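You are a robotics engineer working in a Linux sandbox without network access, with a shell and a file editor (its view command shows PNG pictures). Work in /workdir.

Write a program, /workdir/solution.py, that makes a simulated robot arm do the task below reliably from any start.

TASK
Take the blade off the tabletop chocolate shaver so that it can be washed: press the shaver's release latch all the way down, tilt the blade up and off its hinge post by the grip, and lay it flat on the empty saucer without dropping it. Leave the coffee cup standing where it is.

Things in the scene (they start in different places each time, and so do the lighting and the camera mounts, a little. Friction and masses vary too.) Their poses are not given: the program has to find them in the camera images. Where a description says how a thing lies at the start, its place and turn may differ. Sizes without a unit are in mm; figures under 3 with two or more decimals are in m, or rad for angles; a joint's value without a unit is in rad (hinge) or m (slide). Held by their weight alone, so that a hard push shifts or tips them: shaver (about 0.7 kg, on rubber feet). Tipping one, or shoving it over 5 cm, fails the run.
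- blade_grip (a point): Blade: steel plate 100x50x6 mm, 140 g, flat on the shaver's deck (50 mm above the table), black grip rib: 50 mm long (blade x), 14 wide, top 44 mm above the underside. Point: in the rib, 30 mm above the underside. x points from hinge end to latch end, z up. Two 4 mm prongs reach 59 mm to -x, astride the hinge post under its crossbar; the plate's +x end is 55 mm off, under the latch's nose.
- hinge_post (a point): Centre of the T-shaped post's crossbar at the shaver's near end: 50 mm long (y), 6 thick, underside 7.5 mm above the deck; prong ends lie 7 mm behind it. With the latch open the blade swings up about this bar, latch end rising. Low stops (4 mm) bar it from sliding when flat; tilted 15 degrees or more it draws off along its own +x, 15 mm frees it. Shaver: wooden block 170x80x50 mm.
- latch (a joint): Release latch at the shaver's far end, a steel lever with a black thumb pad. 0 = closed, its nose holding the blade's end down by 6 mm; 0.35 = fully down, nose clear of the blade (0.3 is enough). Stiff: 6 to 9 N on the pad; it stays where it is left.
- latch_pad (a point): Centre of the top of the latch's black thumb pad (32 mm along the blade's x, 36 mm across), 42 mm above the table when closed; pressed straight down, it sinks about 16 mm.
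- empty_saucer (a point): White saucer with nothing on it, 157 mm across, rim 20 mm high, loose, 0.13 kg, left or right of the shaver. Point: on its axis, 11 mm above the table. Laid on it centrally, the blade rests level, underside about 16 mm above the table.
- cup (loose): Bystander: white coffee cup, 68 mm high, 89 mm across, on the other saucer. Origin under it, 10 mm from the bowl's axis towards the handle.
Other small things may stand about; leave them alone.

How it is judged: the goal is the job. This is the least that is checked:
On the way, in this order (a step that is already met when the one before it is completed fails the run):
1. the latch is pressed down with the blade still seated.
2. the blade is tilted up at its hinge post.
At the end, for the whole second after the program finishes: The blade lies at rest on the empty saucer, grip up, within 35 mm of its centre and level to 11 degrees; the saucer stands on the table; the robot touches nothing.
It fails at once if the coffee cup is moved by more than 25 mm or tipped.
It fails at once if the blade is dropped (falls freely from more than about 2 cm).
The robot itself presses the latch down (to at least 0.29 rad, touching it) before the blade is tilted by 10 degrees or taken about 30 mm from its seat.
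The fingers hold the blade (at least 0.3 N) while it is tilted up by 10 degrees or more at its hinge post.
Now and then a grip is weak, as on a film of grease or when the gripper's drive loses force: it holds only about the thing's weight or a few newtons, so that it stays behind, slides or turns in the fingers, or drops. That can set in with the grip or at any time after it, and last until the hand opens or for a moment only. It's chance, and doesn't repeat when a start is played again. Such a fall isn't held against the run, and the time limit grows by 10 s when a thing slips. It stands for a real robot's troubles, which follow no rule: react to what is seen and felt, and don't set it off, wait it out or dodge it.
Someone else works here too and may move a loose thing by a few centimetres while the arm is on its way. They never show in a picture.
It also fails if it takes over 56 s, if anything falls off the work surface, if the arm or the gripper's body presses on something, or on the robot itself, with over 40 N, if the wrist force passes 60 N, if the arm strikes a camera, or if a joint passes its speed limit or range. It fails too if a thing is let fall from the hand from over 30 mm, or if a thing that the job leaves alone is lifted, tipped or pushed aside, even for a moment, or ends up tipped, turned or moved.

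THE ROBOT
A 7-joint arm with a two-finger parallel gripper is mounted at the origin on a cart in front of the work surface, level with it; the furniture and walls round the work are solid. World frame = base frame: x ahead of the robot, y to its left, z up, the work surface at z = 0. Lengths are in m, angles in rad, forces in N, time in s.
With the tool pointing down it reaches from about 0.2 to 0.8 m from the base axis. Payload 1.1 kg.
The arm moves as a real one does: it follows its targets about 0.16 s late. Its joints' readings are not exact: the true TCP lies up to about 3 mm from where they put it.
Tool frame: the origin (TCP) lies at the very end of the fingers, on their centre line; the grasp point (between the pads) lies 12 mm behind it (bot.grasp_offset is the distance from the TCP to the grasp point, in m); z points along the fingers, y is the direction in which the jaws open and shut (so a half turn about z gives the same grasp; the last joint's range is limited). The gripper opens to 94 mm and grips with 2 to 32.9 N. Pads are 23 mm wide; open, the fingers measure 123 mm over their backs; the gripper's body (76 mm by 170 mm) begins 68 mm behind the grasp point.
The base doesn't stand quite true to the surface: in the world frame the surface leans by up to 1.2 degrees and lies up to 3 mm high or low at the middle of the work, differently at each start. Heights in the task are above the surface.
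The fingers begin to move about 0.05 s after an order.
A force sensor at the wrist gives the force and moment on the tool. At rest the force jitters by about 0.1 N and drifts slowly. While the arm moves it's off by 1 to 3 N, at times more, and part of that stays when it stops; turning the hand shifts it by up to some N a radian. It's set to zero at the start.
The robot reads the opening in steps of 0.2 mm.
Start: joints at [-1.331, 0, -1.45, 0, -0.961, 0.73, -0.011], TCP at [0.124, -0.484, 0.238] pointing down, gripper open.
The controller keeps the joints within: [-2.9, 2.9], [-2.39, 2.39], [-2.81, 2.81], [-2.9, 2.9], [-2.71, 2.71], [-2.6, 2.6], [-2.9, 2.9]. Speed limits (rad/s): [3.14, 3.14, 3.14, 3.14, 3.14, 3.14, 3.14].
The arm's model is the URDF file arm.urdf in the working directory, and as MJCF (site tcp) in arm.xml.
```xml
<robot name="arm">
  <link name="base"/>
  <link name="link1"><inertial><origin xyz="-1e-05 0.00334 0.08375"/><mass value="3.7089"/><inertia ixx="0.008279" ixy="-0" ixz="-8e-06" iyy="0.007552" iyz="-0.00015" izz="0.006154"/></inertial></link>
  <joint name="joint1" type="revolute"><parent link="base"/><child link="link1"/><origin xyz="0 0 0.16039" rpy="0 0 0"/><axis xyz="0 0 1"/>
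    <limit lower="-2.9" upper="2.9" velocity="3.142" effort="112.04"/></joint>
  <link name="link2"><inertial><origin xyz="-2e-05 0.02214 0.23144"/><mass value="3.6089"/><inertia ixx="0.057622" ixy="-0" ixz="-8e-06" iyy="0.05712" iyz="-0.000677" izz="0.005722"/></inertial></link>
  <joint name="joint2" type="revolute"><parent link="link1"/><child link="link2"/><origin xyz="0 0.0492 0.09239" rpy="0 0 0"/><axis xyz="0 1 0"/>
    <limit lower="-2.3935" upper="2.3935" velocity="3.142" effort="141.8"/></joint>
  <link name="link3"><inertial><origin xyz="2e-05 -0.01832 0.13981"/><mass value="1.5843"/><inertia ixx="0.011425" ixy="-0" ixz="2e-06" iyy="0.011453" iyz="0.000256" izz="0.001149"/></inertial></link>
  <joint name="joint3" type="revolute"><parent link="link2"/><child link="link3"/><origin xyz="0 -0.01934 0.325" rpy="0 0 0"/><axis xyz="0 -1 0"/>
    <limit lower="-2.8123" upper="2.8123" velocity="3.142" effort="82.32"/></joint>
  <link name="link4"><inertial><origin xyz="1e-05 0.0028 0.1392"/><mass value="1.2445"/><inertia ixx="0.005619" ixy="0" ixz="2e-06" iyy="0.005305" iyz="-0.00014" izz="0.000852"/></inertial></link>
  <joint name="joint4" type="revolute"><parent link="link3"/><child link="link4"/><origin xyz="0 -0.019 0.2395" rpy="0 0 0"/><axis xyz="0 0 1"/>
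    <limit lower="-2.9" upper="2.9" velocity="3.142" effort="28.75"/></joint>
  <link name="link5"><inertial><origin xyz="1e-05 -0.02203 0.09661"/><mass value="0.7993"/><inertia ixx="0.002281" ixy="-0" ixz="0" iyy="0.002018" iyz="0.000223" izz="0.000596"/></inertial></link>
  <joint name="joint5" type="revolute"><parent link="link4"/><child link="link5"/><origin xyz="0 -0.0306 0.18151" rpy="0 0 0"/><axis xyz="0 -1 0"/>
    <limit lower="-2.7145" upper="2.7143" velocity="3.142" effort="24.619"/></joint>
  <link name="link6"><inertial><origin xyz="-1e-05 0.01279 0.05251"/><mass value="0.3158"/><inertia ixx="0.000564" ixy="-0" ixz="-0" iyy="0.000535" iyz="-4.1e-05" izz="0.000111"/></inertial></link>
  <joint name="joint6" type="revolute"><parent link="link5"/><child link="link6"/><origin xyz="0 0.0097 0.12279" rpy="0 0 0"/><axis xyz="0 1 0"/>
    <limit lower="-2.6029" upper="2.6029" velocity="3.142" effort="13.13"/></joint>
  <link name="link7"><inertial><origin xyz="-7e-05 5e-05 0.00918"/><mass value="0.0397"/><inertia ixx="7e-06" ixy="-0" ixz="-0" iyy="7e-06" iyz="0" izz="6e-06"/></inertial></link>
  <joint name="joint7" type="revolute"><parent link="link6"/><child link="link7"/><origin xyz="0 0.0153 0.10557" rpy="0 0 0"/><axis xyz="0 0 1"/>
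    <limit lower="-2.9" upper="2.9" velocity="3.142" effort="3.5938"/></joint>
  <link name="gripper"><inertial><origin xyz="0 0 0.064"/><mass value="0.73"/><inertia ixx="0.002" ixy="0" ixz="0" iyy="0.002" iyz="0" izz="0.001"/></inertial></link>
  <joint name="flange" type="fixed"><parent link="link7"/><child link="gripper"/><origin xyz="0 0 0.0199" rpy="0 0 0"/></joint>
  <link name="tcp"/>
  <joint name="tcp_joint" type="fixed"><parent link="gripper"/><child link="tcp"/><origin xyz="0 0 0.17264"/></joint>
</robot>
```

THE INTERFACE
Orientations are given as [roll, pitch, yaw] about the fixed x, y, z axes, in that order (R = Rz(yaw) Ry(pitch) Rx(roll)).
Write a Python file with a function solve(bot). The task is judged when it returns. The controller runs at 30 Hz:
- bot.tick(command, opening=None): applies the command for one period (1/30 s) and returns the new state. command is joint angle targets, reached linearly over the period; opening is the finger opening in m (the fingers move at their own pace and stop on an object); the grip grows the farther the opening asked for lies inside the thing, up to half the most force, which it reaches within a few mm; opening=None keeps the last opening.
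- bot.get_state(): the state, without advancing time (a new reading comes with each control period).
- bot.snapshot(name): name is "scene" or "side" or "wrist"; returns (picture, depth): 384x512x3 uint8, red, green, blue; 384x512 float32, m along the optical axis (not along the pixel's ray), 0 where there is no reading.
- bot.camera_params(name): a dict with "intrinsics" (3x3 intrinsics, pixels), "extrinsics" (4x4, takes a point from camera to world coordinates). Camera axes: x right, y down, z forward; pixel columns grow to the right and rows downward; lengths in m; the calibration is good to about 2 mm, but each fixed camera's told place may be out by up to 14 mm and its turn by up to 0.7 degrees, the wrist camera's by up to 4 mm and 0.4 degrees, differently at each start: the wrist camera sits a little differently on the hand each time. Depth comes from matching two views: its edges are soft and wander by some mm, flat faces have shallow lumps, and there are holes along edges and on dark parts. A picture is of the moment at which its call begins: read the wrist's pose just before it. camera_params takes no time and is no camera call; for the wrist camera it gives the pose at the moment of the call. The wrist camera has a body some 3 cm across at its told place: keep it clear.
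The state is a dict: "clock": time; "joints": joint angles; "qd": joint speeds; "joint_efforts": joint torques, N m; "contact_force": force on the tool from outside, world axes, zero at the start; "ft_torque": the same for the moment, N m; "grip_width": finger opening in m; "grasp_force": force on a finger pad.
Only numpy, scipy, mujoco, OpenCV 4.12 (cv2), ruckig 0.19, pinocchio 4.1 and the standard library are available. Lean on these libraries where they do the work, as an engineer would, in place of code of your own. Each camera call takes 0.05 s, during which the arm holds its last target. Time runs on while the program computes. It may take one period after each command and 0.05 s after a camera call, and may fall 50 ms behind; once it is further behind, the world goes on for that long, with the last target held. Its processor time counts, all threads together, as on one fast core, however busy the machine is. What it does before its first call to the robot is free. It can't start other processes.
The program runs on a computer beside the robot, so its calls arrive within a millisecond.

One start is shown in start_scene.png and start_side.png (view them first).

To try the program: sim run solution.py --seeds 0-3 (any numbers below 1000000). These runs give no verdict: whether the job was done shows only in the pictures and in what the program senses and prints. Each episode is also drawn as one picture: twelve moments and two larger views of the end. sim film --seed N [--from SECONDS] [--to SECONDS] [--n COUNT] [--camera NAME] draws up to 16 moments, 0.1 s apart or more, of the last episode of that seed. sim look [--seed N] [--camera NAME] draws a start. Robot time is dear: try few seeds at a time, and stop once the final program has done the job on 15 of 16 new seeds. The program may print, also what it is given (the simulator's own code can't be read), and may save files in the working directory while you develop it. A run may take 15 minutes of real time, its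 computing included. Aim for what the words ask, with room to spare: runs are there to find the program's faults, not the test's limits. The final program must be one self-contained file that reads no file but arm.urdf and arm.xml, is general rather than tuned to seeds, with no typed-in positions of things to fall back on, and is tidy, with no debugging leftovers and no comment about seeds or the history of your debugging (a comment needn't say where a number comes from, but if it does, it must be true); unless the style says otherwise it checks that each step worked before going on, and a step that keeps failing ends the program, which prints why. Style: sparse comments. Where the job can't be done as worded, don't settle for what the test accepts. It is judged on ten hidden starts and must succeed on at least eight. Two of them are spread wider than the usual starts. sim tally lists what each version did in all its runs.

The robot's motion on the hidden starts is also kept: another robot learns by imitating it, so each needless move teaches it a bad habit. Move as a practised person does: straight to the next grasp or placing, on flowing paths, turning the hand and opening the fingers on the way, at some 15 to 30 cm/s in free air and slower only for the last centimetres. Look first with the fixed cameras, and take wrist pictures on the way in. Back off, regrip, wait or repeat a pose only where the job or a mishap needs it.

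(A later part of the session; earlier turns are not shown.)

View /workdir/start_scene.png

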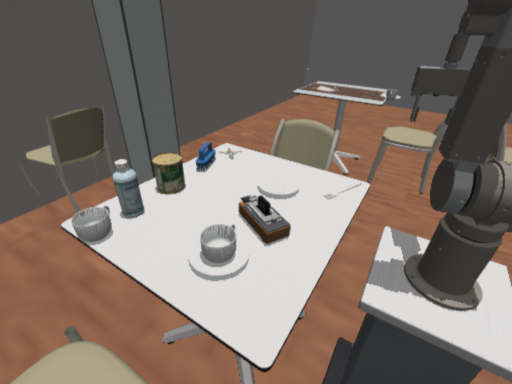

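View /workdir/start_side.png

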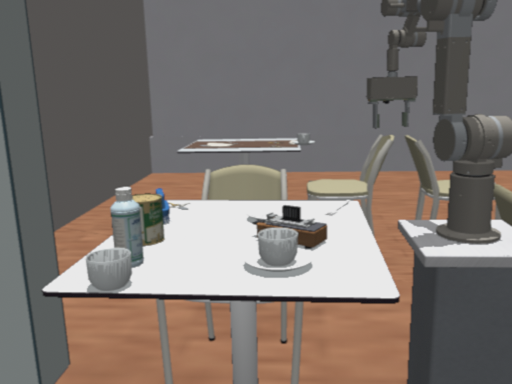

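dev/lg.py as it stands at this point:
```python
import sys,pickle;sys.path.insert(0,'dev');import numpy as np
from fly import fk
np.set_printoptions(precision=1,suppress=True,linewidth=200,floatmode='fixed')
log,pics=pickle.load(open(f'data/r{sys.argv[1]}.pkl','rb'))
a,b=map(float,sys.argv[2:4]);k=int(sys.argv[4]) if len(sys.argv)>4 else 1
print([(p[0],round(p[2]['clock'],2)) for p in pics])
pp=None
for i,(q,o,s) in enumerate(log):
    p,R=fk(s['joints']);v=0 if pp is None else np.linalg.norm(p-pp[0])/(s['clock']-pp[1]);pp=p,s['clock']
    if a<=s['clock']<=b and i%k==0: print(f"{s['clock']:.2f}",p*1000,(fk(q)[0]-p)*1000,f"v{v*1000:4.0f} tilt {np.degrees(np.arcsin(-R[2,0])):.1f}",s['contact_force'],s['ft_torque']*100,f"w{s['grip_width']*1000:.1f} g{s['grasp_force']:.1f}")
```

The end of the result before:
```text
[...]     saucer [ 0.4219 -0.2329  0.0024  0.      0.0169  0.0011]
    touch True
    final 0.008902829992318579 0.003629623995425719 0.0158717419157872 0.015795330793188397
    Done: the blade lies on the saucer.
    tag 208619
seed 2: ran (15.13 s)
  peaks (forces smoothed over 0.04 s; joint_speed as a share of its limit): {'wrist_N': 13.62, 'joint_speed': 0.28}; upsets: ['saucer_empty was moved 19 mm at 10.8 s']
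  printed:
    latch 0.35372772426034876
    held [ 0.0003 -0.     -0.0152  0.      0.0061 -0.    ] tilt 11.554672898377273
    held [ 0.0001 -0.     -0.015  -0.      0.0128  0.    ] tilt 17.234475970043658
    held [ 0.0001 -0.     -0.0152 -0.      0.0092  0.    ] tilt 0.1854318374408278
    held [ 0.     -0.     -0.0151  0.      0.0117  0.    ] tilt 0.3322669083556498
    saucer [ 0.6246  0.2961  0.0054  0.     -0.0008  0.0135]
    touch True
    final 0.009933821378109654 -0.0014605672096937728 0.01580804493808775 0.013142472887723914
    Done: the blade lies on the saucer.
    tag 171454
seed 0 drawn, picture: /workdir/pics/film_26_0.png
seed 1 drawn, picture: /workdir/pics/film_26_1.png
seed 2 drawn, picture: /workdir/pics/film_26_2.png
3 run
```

```bash
cd /workdir; python dev/lg.py 208619 6.9 15 2; python dev/lg.py 180691 7.5 10 2
```

View /workdir/pics/film_26_1.png

```text
[('wrist', 0.0), ('scene', 0.05), ('wrist', 2.98), ('wrist', 3.69), ('wrist', 6.51), ('wrist', 8.62), ('wrist', 9.57), ('wrist', 11.76), ('wrist', 12.41), ('wrist', 14.12)]
6.96 [479.3 154.3 103.1] [ -0.5  -3.2 -15.2] v  40 tilt -4.7 [-0.3  2.4  0.3] [ 0.9 -2.8 -3.6] w44.0 g0.0
7.03 [480.2 153.5  99.6] [ -1.4  -2.7 -19.6] v  65 tilt -4.4 [-0.2  2.0  0.7] [ 1.0 -3.3 -2.7] w44.0 g0.0
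7.09 [480.5 152.7  93.1] [ -1.7  -2.2 -19.8] v 110 tilt -4.4 [0.1 2.2 0.3] [ 1.3 -3.1 -3.0] w44.0 g0.0
7.16 [480.1 151.8  84.7] [ -1.3  -1.6 -15.5] v 129 tilt -4.5 [-0.1  2.9 -0.4] [ 1.2 -3.8 -3.9] w44.0 g0.0
7.22 [479.6 150.8  76.8] [-0.7 -0.6 -9.1] v 114 tilt -4.3 [ 0.4  1.7 -1.0] [ 2.4 -6.2 -3.4] w44.0 g0.0
7.29 [478.7 149.3  70.0] [ 0.1  0.9 -2.4] v 110 tilt -4.0 [ 0.2  1.3 -0.7] [ 1.7 -2.9 -3.2] w44.0 g0.0
7.36 [477.7 147.4  64.9] [1.2 2.8 2.7] v  71 tilt -3.5 [-0.6  1.7 -0.2] [ 0.3 -1.9 -3.2] w44.0 g0.0
7.42 [477.1 146.9  63.3] [1.8 3.3 4.2] v  13 tilt -2.7 [-0.4  1.6 -0.5] [-1.3 -0.3 -2.8] w44.0 g0.0
7.49 [477.2 147.8  64.1] [1.7 2.4 3.4] v  23 tilt -2.0 [-0.0  1.9  0.1] [ 0.5  0.4 -3.3] w44.0 g0.0
7.56 [477.9 148.5  65.5] [1.0 1.7 2.0] v  25 tilt -1.5 [-0.0  1.7  0.0] [-0.1  0.2 -3.1] w39.6 g0.0
7.62 [478.4 149.0  66.5] [0.4 1.2 1.1] v  16 tilt -1.2 [ 0.2  2.1 -0.2] [ 0.0 -1.1 -3.0] w28.2 g0.0
7.69 [478.7 149.4  66.9] [0.2 0.8 0.6] v   8 tilt -1.1 [ 0.1  1.7 -0.2] [-0.4 -0.6 -2.8] w15.3 g0.0
7.76 [478.6 149.6  67.0] [0.2 0.6 0.6] v   3 tilt -1.0 [ 0.5  1.5 -0.3] [-5.0 -0.4 -2.7] w13.9 g16.4
7.83 [478.6 149.7  67.0] [0.2 0.5 0.9] v   2 tilt -1.0 [ 0.3  2.1 -0.6] [-4.7  1.4 -1.9] w13.9 g16.4
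7.89 [478.5 149.9  67.1] [0.1 0.2 1.9] v   4 tilt -0.9 [ 0.3  1.5 -0.7] [-7.4  3.2 -2.4] w13.9 g16.4
7.96 [478.6 150.1  67.4] [-0.3 -0.2  3.2] v   7 tilt -0.6 [ 0.3  1.8 -0.8] [-4.9  5.3 -2.7] w13.9 g16.4
8.03 [478.5 150.1  68.3] [-0.5 -0.4  4.0] v  15 tilt 0.2 [ 0.0  2.5 -1.6] [-0.1  0.3 -3.2] w13.9 g16.4
8.09 [478.1 149.9  69.7] [-0.4 -0.4  4.1] v  26 tilt 1.2 [-0.0  2.0 -1.3] [-1.8  3.2 -3.3] w13.9 g16.4
8.16 [477.7 149.6  71.7] [-0.4 -0.4  3.5] v  30 tilt 2.3 [ 0.6  2.1 -1.7] [-2.1  4.4 -3.0] w13.9 g16.4
8.22 [477.4 149.4  73.5] [-0.6 -0.4  2.8] v  28 tilt 3.6 [-0.3  2.0 -1.4] [-3.7  5.0 -3.2] w13.9 g16.4
8.29 [477.0 149.2  75.1] [-0.7 -0.5  2.5] v  23 tilt 4.8 [-0.4  2.1 -0.9] [-4.2  7.5 -2.0] w13.9 g16.4
8.36 [476.6 148.9  76.5] [-0.7 -0.5  2.3] v  21 tilt 6.1 [-0.1  1.6 -1.5] [-5.4  9.4 -2.6] w13.9 g16.4
8.43 [476.2 148.7  77.7] [-0.7 -0.5  2.3] v  19 tilt 7.3 [ 0.2  1.8 -2.5] [-1.6  0.9 -2.6] w13.9 g16.4
8.49 [475.7 148.4  78.7] [-0.8 -0.6  2.4] v  18 tilt 8.5 [ 1.2  2.4 -3.7] [ 1.9 -6.5 -2.1] w13.9 g16.4
8.56 [475.2 148.2  79.7] [-0.8 -0.6  2.3] v  17 tilt 9.8 [ 1.0  2.3 -4.5] [  4.7 -12.5  -2.7] w13.9 g16.4
8.62 [474.6 147.9  80.6] [-1.0 -0.8  2.5] v  17 tilt 11.0 [ 1.8  2.7 -4.9] [  6.9 -16.4  -3.0] w13.9 g16.4
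8.74 [473.2 147.3  82.1] [-0.4 -0.7  2.1] v  22 tilt 13.1 [ 1.0  2.2 -5.5] [ 0.2 -1.4 -2.5] w13.9 g16.4
8.81 [472.8 147.0  82.8] [-0.4 -0.6  1.5] v  13 tilt 14.3 [ 1.3  2.6 -4.6] [ 1.3 -0.3 -2.7] w13.9 g16.4
8.88 [472.4 146.8  83.6] [-0.1 -0.5  0.5] v  13 tilt 15.5 [ 1.4  2.5 -4.4] [ 5.2 -9.2 -3.0] w13.9 g16.4
8.94 [471.9 146.5  84.1] [ 1.0  0.2 -0.2] v  10 tilt 16.3 [ 1.0  2.6 -4.7] [ 5.6 -5.8 -3.0] w13.9 g16.4
9.01 [471.8 146.3  84.2] [3.5 1.7 0.0] v   1 tilt 16.7 [ 0.1  2.5 -3.5] [ 1.9 15.1 -1.8] w13.9 g16.4
9.07 [472.5 146.5  84.4] [6.5 3.5 0.8] v  18 tilt 16.9 [-0.3  1.8 -2.1] [-8.6 23.6 -1.2] w13.9 g16.4
9.14 [473.2 146.6  84.2] [9.7 5.5 2.4] v  12 tilt 17.0 [-0.8  1.7 -1.3] [-15.1  31.1  -2.0] w13.9 g16.4
9.21 [476.1 147.2  84.7] [10.5  6.9  3.2] v  56 tilt 17.0 [-0.7  1.7 -0.9] [-12.4  26.9  -2.7] w13.9 g16.4
9.28 [480.9 148.3  86.1] [8.1 7.2 2.6] v  81 tilt 17.1 [-0.3  1.7 -1.2] [-15.4  22.8  -4.0] w13.9 g16.4
9.34 [485.5 150.3  87.6] [4.3 5.6 1.4] v  74 tilt 17.2 [-0.3  1.5 -1.0] [-11.2  21.3  -2.6] w13.9 g16.4
9.41 [488.4 152.5  88.5] [1.5 3.5 0.8] v  50 tilt 17.2 [ 0.0  2.2 -1.2] [-11.3  20.0  -2.1] w13.9 g16.4
9.47 [489.8 154.1  88.8] [0.8 2.2 1.7] v  28 tilt 17.2 [-0.0  1.7 -1.1] [-12.0  22.4  -2.3] w13.9 g16.4
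9.54 [489.9 155.3  89.2] [1.6 1.5 3.3] v  18 tilt 17.2 [-0.2  2.0 -1.4] [-12.5  24.6  -2.1] w13.9 g16.4
9.66 [490.7 157.1  91.7] [1.5 0.1 2.3] v  30 tilt 17.1 [-0.5  1.7 -0.9] [-9.2 23.2 -1.4] w13.9 g16.4
9.72 [491.6 157.3  93.2] [ 0.6 -0.2  0.9] v  23 tilt 17.2 [ 0.1  1.5 -1.1] [-11.8  22.6  -2.4] w13.9 g16.4
9.79 [492.0 157.4  93.9] [ 0.3 -0.2  0.3] v   9 tilt 17.2 [-0.3  1.6 -0.8] [-12.5  23.3  -3.1] w13.9 g16.4
9.86 [491.8 157.4  94.1] [ 0.6 -0.1  0.8] v   4 tilt 17.0 [-0.5  1.8 -1.2] [-12.5  23.7  -2.0] w13.9 g16.4
9.93 [491.5 157.2  94.2] [1.4 0.3 2.0] v   7 tilt 16.6 [-0.7  1.7 -1.3] [-13.3  24.7  -2.0] w13.9 g16.4
9.99 [491.2 157.0  94.8] [2.3 0.8 3.3] v  12 tilt 15.6 [-0.8  1.6 -1.8] [-12.5  24.3  -2.9] w13.9 g16.4
10.06 [491.5 157.1  96.1] [2.7 1.1 4.1] v  23 tilt 13.9 [-0.1  1.9 -1.2] [-12.1  20.8  -2.8] w13.9 g16.4
10.12 [492.2 157.4  97.9] [2.6 1.1 4.4] v  31 tilt 11.7 [-0.0  1.8 -0.7] [-9.3 18.4 -2.9] w13.9 g16.4
10.19 [493.2 157.8  99.9] [2.2 0.2 4.4] v  34 tilt 9.2 [-0.0  2.5 -0.8] [-8.0 13.5 -2.7] w13.9 g16.4
10.26 [494.2 158.1 101.8] [ 1.2 -2.8  3.9] v  32 tilt 6.5 [ 0.5  2.0 -0.7] [-4.0  9.3 -2.9] w13.9 g16.4
10.32 [495.0 157.6 103.4] [-0.5 -8.6  3.1] v  28 tilt 4.1 [ 0.6  1.9 -0.8] [ 0.3  5.3 -2.8] w13.9 g16.4
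10.39 [495.3 155.3 104.5] [ -2.4 -16.0   2.3] v  45 tilt 2.2 [ 0.8  1.6 -1.4] [-6.5 -1.9 -2.8] w13.9 g16.4
10.46 [494.1 152.3 105.0] [ -3.4 -26.0   1.8] v  56 tilt 1.0 [ 0.6  3.2 -1.2] [ 8.1 -0.0 -2.7] w13.9 g16.4
10.53 [492.5 145.5 105.2] [ -4.3 -34.4   1.6] v 123 tilt 0.3 [-0.9  2.5 -2.4] [ 8.6 10.1 -2.9] w13.9 g16.4
10.59 [492.5 133.7 106.1] [ -7.0 -38.3   0.8] v 195 tilt 0.1 [ 1.1  2.6 -1.5] [ 4.3 -3.7 -2.8] w13.9 g16.4
10.66 [490.7 119.0 106.6] [ -7.9 -39.4   0.3] v 227 tilt 0.0 [-0.1  1.9 -1.2] [ 0.8 -0.3 -2.6] w13.9 g16.4
10.72 [488.4 103.6 106.9] [ -8.2 -39.8  -0.1] v 236 tilt -0.0 [-0.2  2.0 -1.9] [-0.6  1.1 -3.2] w13.9 g16.4
10.79 [486.0  87.9 107.2] [ -8.5 -39.9  -0.3] v 239 tilt -0.1 [-0.3  2.8 -1.4] [-1.0  0.8 -3.6] w13.9 g16.4
10.86 [483.5  72.0 107.4] [ -8.6 -39.8  -0.5] v 241 tilt -0.1 [-0.3  2.6 -0.9] [ 0.2  1.3 -3.3] w13.9 g16.4
10.93 [481.0  56.2 107.5] [ -8.8 -39.7  -0.6] v 241 tilt -0.1 [ 0.4  1.9 -1.2] [-1.1  0.4 -3.3] w13.9 g16.4
10.99 [478.5  40.3 107.6] [ -9.0 -39.6  -0.6] v 240 tilt -0.0 [ 0.5  1.5 -1.2] [-0.5  1.4 -3.4] w13.9 g16.4
11.06 [476.0  24.4 107.6] [ -9.2 -39.5  -0.6] v 241 tilt -0.0 [-1.1  2.0 -0.9] [-1.0  1.2 -3.6] w13.9 g16.4
11.12 [473.6   8.6 107.7] [ -9.4 -39.4  -0.7] v 241 tilt -0.0 [ 0.2  2.1 -1.6] [-1.0  1.3 -2.9] w13.9 g16.4
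11.19 [470.9  -7.3 107.7] [ -9.4 -39.3  -0.7] v 241 tilt -0.1 [-0.4  2.3 -0.9] [-0.3  1.9 -2.6] w13.9 g16.4
11.26 [468.4 -23.2 107.7] [ -9.6 -39.2  -0.7] v 241 tilt -0.1 [ 0.6  2.4 -0.9] [-0.7  0.7 -3.3] w13.9 g16.4
11.32 [465.9 -39.1 107.8] [ -9.7 -39.1  -0.7] v 242 tilt -0.1 [-0.0  2.9 -1.4] [-1.2  1.3 -3.6] w13.9 g16.4
11.39 [463.3 -55.0 107.8] [ -9.8 -39.0  -0.7] v 241 tilt -0.1 [ 0.5  1.6 -2.1] [-1.0  1.5 -2.6] w13.9 g16.4
11.46 [460.8 -70.8 107.8] [-10.0 -38.9  -0.7] v 242 tilt -0.1 [ 0.3  1.9 -1.6] [-1.2  1.0 -3.0] w13.9 g16.4
11.53 [458.0 -86.7 107.8] [ -9.9 -38.8  -0.7] v 241 tilt -0.1 [ 0.2  1.2 -1.9] [-0.6 -0.9 -3.4] w13.9 g16.4
11.59 [ 454.7 -102.4  107.8] [ -9.2 -38.9  -0.7] v 240 tilt -0.1 [-0.8  2.0 -1.4] [-1.3  0.2 -4.0] w13.9 g16.4
11.66 [ 450.8 -117.9  107.7] [ -8.0 -39.2  -0.6] v 239 tilt -0.1 [-0.2  1.3 -1.2] [-1.5 -0.3 -3.9] w13.9 g16.4
11.72 [ 447.3 -133.4  107.5] [ -7.2 -39.5  -0.3] v 239 tilt -0.1 [-0.4  1.3 -1.2] [-0.2  3.0 -3.5] w13.9 g16.4
11.84 [ 442.7 -161.8  107.6] [ -7.1 -38.1  -0.4] v 250 tilt -0.1 [-0.1  0.8 -0.4] [-8.2  0.4 -3.8] w13.9 g16.4
11.91 [ 440.3 -176.6  107.6] [ -6.9 -36.5  -0.4] v 221 tilt -0.1 [-0.2  2.7 -0.6] [ 1.1  0.1 -3.2] w13.9 g16.4
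11.97 [ 437.9 -191.1  107.6] [ -6.4 -31.9  -0.4] v 220 tilt -0.1 [ 0.1  0.5 -1.0] [-3.4  1.9 -3.3] w13.9 g16.4
12.04 [ 435.7 -204.4  107.6] [ -6.9 -25.2  -0.9] v 193 tilt -0.1 [ 0.9  1.5 -1.3] [-6.5  0.8 -3.8] w13.9 g16.4
12.11 [ 433.2 -215.3  107.3] [ -7.5 -17.5  -3.3] v 159 tilt -0.1 [ 0.4  1.5 -2.1] [-6.7 -0.7 -3.7] w13.9 g16.4
12.18 [ 429.9 -223.1  106.4] [ -6.4 -10.6  -8.3] v 118 tilt -0.3 [-0.1  1.5 -1.0] [-8.4 -2.2 -3.4] w13.9 g16.4
12.24 [ 428.0 -228.7  105.1] [ -5.2  -5.1 -15.4] v  86 tilt -0.2 [-0.3  1.8 -0.7] [-4.1  4.7 -3.1] w13.9 g16.4
12.31 [ 428.4 -232.9  102.3] [ -5.8  -0.9 -21.9] v  78 tilt -0.1 [ 0.6  1.6 -0.5] [-6.0 -1.4 -3.4] w13.9 g16.4
12.38 [ 427.3 -234.2   95.0] [ -4.9   0.5 -23.9] v 126 tilt -0.1 [ 0.1  1.3 -1.0] [-3.0  0.6 -3.4] w13.9 g16.4
12.49 [ 424.6 -233.9   76.6] [ -2.4   0.2 -21.7] v 164 tilt -0.2 [-0.2  1.8 -1.2] [-1.9 -0.9 -2.7] w13.9 g16.4
12.56 [ 423.3 -233.5   66.9] [ -1.3  -0.2 -19.7] v 142 tilt -0.3 [ 0.3  2.0 -1.1] [-0.1  2.7 -3.6] w13.9 g16.4
12.62 [ 422.9 -233.5   57.8] [ -0.9  -0.1 -15.3] v 135 tilt -0.3 [ 0.2  1.9 -1.4] [-1.1  0.3 -2.6] w13.9 g16.4
12.69 [ 422.1 -233.4   49.8] [-0.1  0.1 -9.4] v 112 tilt -0.4 [-0.2  2.1 -1.3] [ 0.0 -0.1 -3.4] w13.9 g16.4
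12.76 [ 421.4 -233.5   44.3] [ 0.7  0.2 -5.3] v  74 tilt -0.4 [-0.4  2.0 -1.3] [-0.8  2.0 -3.6] w13.9 g16.4
12.82 [ 421.0 -233.9   41.2] [ 1.0  0.6 -3.6] v  39 tilt -0.3 [-0.0  2.2 -1.5] [-0.6  1.7 -3.3] w13.9 g16.4
12.89 [ 421.1 -234.3   39.6] [ 0.9  1.1 -3.3] v  22 tilt -0.3 [ 0.2  2.0 -1.5] [-0.5  3.3 -2.5] w13.9 g16.4
12.96 [ 421.6 -234.7   38.4] [ 0.4  1.5 -3.4] v  20 tilt -0.2 [ 0.4  2.0 -1.0] [-0.7  0.1 -3.4] w13.9 g16.4
13.03 [ 421.8 -234.9   37.2] [ 0.3  1.7 -3.5] v  19 tilt -0.2 [-0.2  2.0 -1.0] [-0.7  0.6 -2.9] w13.9 g16.4
13.09 [ 421.7 -234.9   35.8] [ 0.3  1.7 -3.5] v  21 tilt -0.2 [ 0.3  2.5 -1.5] [-0.8  1.0 -3.2] w13.9 g16.4
13.16 [ 422.0 -234.6   34.6] [ 0.0  1.4 -3.6] v  18 tilt -0.1 [-0.2  1.8  1.6] [-8.7 13.3 -1.9] w13.9 g16.4
13.22 [ 422.7 -234.4   33.8] [-0.3 -0.1  0.4] v  16 tilt -0.1 [0.8 3.1 5.9] [ 6.6 13.9 -3.5] w13.9 g16.4
13.29 [ 422.8 -234.2   33.0] [-0.4 -0.3  1.2] v  11 tilt -0.0 [0.4 2.1 0.3] [-1.3 -1.6 -2.8] w18.4 g0.0
13.36 [ 422.7 -234.2   32.9] [-0.3 -0.4  1.5] v   1 tilt -0.0 [0.2 1.9 0.3] [-0.6  0.4 -3.6] w29.6 g0.0
13.43 [ 422.7 -234.1   32.9] [-0.3 -0.4  3.2] v   0 tilt -0.0 [ 0.4  2.0 -0.0] [-0.3  0.4 -3.5] w39.9 g0.0
13.49 [ 422.5 -234.0   32.9] [-0.1 -0.5  7.9] v   7 tilt -0.1 [0.2 1.8 0.2] [-1.8 -0.7 -3.1] w43.1 g0.0
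13.56 [ 420.9 -233.2   33.1] [ 1.4 -1.4 15.9] v  31 tilt -0.2 [ 0.1  1.8 -0.3] [-1.3  0.2 -3.2] w43.8 g0.0
13.62 [ 419.1 -232.1   35.5] [ 3.3 -2.4 24.2] v  59 tilt -0.4 [ 0.6  1.9 -0.6] [-0.8 -0.7 -2.6] w44.0 g0.0
13.69 [ 417.6 -231.2   41.8] [ 4.8 -3.3 29.9] v 113 tilt -0.5 [ 0.1  1.9 -1.3] [-0.0  1.8 -2.6] w44.0 g0.0
13.76 [ 418.3 -231.6   52.5] [ 4.1 -2.9 30.8] v 176 tilt -0.4 [ 0.4  1.8 -0.0] [-0.6 -0.8 -3.0] w44.0 g0.0
13.82 [ 419.5 -232.3   64.9] [ 2.9 -2.2 28.3] v 186 tilt -0.3 [ 0.7  1.8 -1.0] [-0.7 -0.9 -3.6] w44.0 g0.0
13.89 [ 420.2 -232.7   76.5] [ 2.2 -1.8 23.4] v 170 tilt -0.3 [ 0.3  1.2 -0.1] [-0.8 -0.6 -3.8] w44.0 g0.0
13.96 [ 420.6 -233.0   86.5] [ 1.7 -1.6 16.7] v 142 tilt -0.2 [-0.2  2.5  0.6] [ 0.2  0.5 -3.1] w44.0 g0.0
14.03 [ 421.3 -233.3   94.3] [ 1.1 -1.2  9.9] v 108 tilt -0.1 [0.1 1.6 0.1] [-0.6 -0.6 -3.0] w44.0 g0.0
14.09 [ 421.9 -233.7   99.3] [ 0.4 -0.8  4.9] v  64 tilt -0.1 [0.2 2.0 0.7] [-0.9 -0.2 -4.0] w44.0 g0.0
14.21 [ 422.2 -233.8  102.4] [ 0.2 -0.7  1.8] v  20 tilt -0.1 [0.2 2.0 0.3] [-0.0 -0.2 -2.5] w44.0 g0.0
[('wrist', 0.0), ('scene', 0.05), ('wrist', 2.83), ('wrist', 3.52), ('wrist', 6.47), ('wrist', 8.58), ('wrist', 9.53), ('wrist', 11.12), ('wrist', 11.83), ('wrist', 13.55)]
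7.52 [610.6  47.8  68.1] [ 1.3 -0.5  3.1] v  29 tilt -0.7 [-1.8 -0.7  0.1] [-3.5  6.9 -1.4] w39.6 g0.0
7.58 [611.3  47.7  69.4] [ 0.5 -0.4  1.8] v  21 tilt -0.4 [-1.5 -0.7 -0.0] [-3.6  5.9 -1.6] w28.2 g0.0
7.65 [611.7  47.6  70.2] [ 0.1 -0.3  1.1] v  10 tilt -0.3 [-1.7 -0.9  0.2] [-40.1   8.6  -2.3] w15.3 g1.7
7.72 [611.7  47.5  70.3] [ 0.1 -0.2  0.9] v   2 tilt -0.2 [-1.4 -0.7 -1.5] [-7.2  6.6 -0.9] w13.9 g16.4
7.78 [611.7  47.5  70.3] [ 0.1 -0.2  1.3] v   1 tilt -0.2 [-1.6 -0.5 -1.7] [-6.0  8.7 -0.8] w13.9 g16.4
7.85 [611.7  47.5  70.4] [-0.2 -0.2  2.3] v   2 tilt -0.1 [-1.8 -0.3 -1.4] [-0.9 10.3 -1.4] w13.9 g16.4
7.92 [611.9  47.0  70.7] [-0.7  0.3  3.5] v  10 tilt 0.2 [-1.8 -0.0 -1.3] [-5.1  9.7 -1.9] w13.9 g16.4
7.98 [611.8  47.1  71.6] [-1.1  0.2  4.3] v  16 tilt 1.0 [-1.7 -0.9 -1.9] [-4.6  5.5 -1.4] w13.9 g16.4
8.05 [611.0  47.3  73.2] [-0.7  0.1  4.3] v  29 tilt 1.9 [-1.8 -0.2 -2.2] [-3.9 10.4 -1.6] w13.9 g16.4
8.12 [610.5  47.4  75.2] [-0.6 -0.1  3.6] v  31 tilt 3.1 [-2.1 -0.6 -1.5] [-3.8 12.6 -1.5] w13.9 g16.4
8.18 [610.1  47.4  77.1] [-0.8 -0.1  2.9] v  28 tilt 4.3 [-1.8 -0.7 -1.6] [-4.3 14.0 -2.4] w13.9 g16.4
8.25 [609.6  47.5  78.6] [-0.9 -0.1  2.6] v  24 tilt 5.6 [-1.8 -1.1 -1.5] [-4.2 16.3 -1.6] w13.9 g16.4
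8.32 [609.2  47.5  79.8] [-0.9 -0.1  2.6] v  17 tilt 6.8 [-1.2 -0.7 -3.3] [-5.3  1.9 -1.7] w13.9 g16.4
8.38 [608.6  47.5  80.8] [-0.9 -0.1  2.6] v  18 tilt 8.0 [-1.4 -0.7 -3.7] [-5.0  1.1 -3.4] w13.9 g16.4
8.45 [608.0  47.5  81.8] [-1.0 -0.0  2.6] v  17 tilt 9.3 [-0.9 -0.6 -4.3] [-5.4 -4.4 -2.7] w13.9 g16.4
8.52 [607.4  47.5  82.8] [-1.0 -0.0  2.4] v  17 tilt 10.5 [-0.8 -0.6 -5.2] [-5.6 -5.4 -2.5] w13.9 g16.4
8.58 [606.8  47.5  83.7] [-1.3  0.0  2.6] v  16 tilt 11.7 [-0.3 -0.6 -5.6] [-4.3 -4.6 -2.9] w13.9 g16.4
8.70 [605.5  47.5  85.1] [-0.9  0.0  2.1] v  19 tilt 13.9 [-0.4 -1.0 -5.8] [-4.0  3.2 -2.6] w13.9 g16.4
8.77 [605.0  47.6  85.8] [-0.9  0.0  1.5] v  13 tilt 15.1 [ 0.1 -0.9 -5.1] [-5.6  7.2 -2.2] w13.9 g16.4
8.83 [604.4  47.6  86.5] [-0.5  0.0  0.5] v  14 tilt 16.3 [-0.3 -0.8 -5.2] [-4.5  1.7 -2.1] w13.9 g16.4
8.90 [603.8  47.6  87.0] [ 0.8 -0.1 -0.3] v  10 tilt 17.1 [-0.1 -1.1 -5.1] [-5.7 -1.0 -2.2] w13.9 g16.4
8.97 [603.7  47.7  87.2] [ 3.7 -0.4  0.1] v   1 tilt 17.5 [-1.1 -1.3 -3.8] [-7.3 16.4 -2.0] w13.9 g16.4
9.03 [603.8  47.7  87.2] [ 7.7 -0.7  1.4] v   4 tilt 17.6 [-1.7 -1.1 -3.0] [-3.8 34.8 -2.3] w13.9 g16.4
9.10 [604.3  47.7  87.3] [11.6 -1.2  2.8] v  12 tilt 17.6 [-2.6 -0.8 -3.4] [-2.7 42.5 -1.8] w13.9 g16.4
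9.17 [608.0  48.1  88.7] [12.1 -1.9  2.7] v  74 tilt 17.8 [-1.8 -0.9 -2.3] [-1.3 35.7 -1.9] w13.9 g16.4
9.23 [612.7  48.5  90.5] [10.2 -2.6  1.8] v  73 tilt 17.9 [-2.0 -0.7 -2.2] [-2.2 35.1 -2.2] w13.9 g16.4
9.30 [616.9  48.8  91.7] [ 6.9 -3.0  0.9] v  61 tilt 17.8 [-1.5 -1.0 -2.1] [-1.3 30.4 -1.3] w13.9 g16.4
9.37 [619.6  49.1  92.1] [ 4.3 -3.3  0.7] v  35 tilt 17.8 [-1.4 -0.7 -2.3] [-1.0 33.1 -1.6] w13.9 g16.4
9.43 [621.4  49.2  92.2] [ 3.2 -3.5  2.0] v  23 tilt 17.8 [-1.7 -0.3 -2.0] [ 2.8 34.3 -0.2] w13.9 g16.4
9.50 [622.3  48.3  92.6] [ 3.3 -2.8  3.6] v  20 tilt 17.8 [-2.0 -0.8 -2.5] [-1.8 35.7 -2.0] w13.9 g16.4
9.62 [624.2  46.6  95.1] [ 2.1 -1.1  2.6] v  34 tilt 17.8 [-1.4 -0.9 -1.9] [-1.9 34.2 -3.1] w13.9 g16.4
9.68 [625.6  45.8  96.8] [ 0.8 -0.4  0.9] v  31 tilt 17.9 [-1.5 -1.0 -1.9] [-1.7 32.6 -2.8] w13.9 g16.4
9.75 [626.2  45.3  97.6] [0.3 0.2 0.2] v  13 tilt 17.9 [-1.9 -1.1 -2.0] [-2.1 32.6 -1.9] w13.9 g16.4
9.82 [626.1  44.8  97.8] [0.5 0.6 0.7] v   8 tilt 17.8 [-1.7 -0.7 -2.2] [-1.2 34.0 -0.7] w13.9 g16.4
9.88 [625.7  44.6  97.9] [1.4 0.7 1.9] v   8 tilt 17.4 [-2.1 -1.1 -2.4] [-2.4 34.8 -2.4] w13.9 g16.4
9.95 [625.3  44.9  98.4] [2.5 0.4 3.2] v  12 tilt 16.3 [-2.2 -0.5 -2.2] [-1.1 34.2 -1.6] w13.9 g16.4
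```

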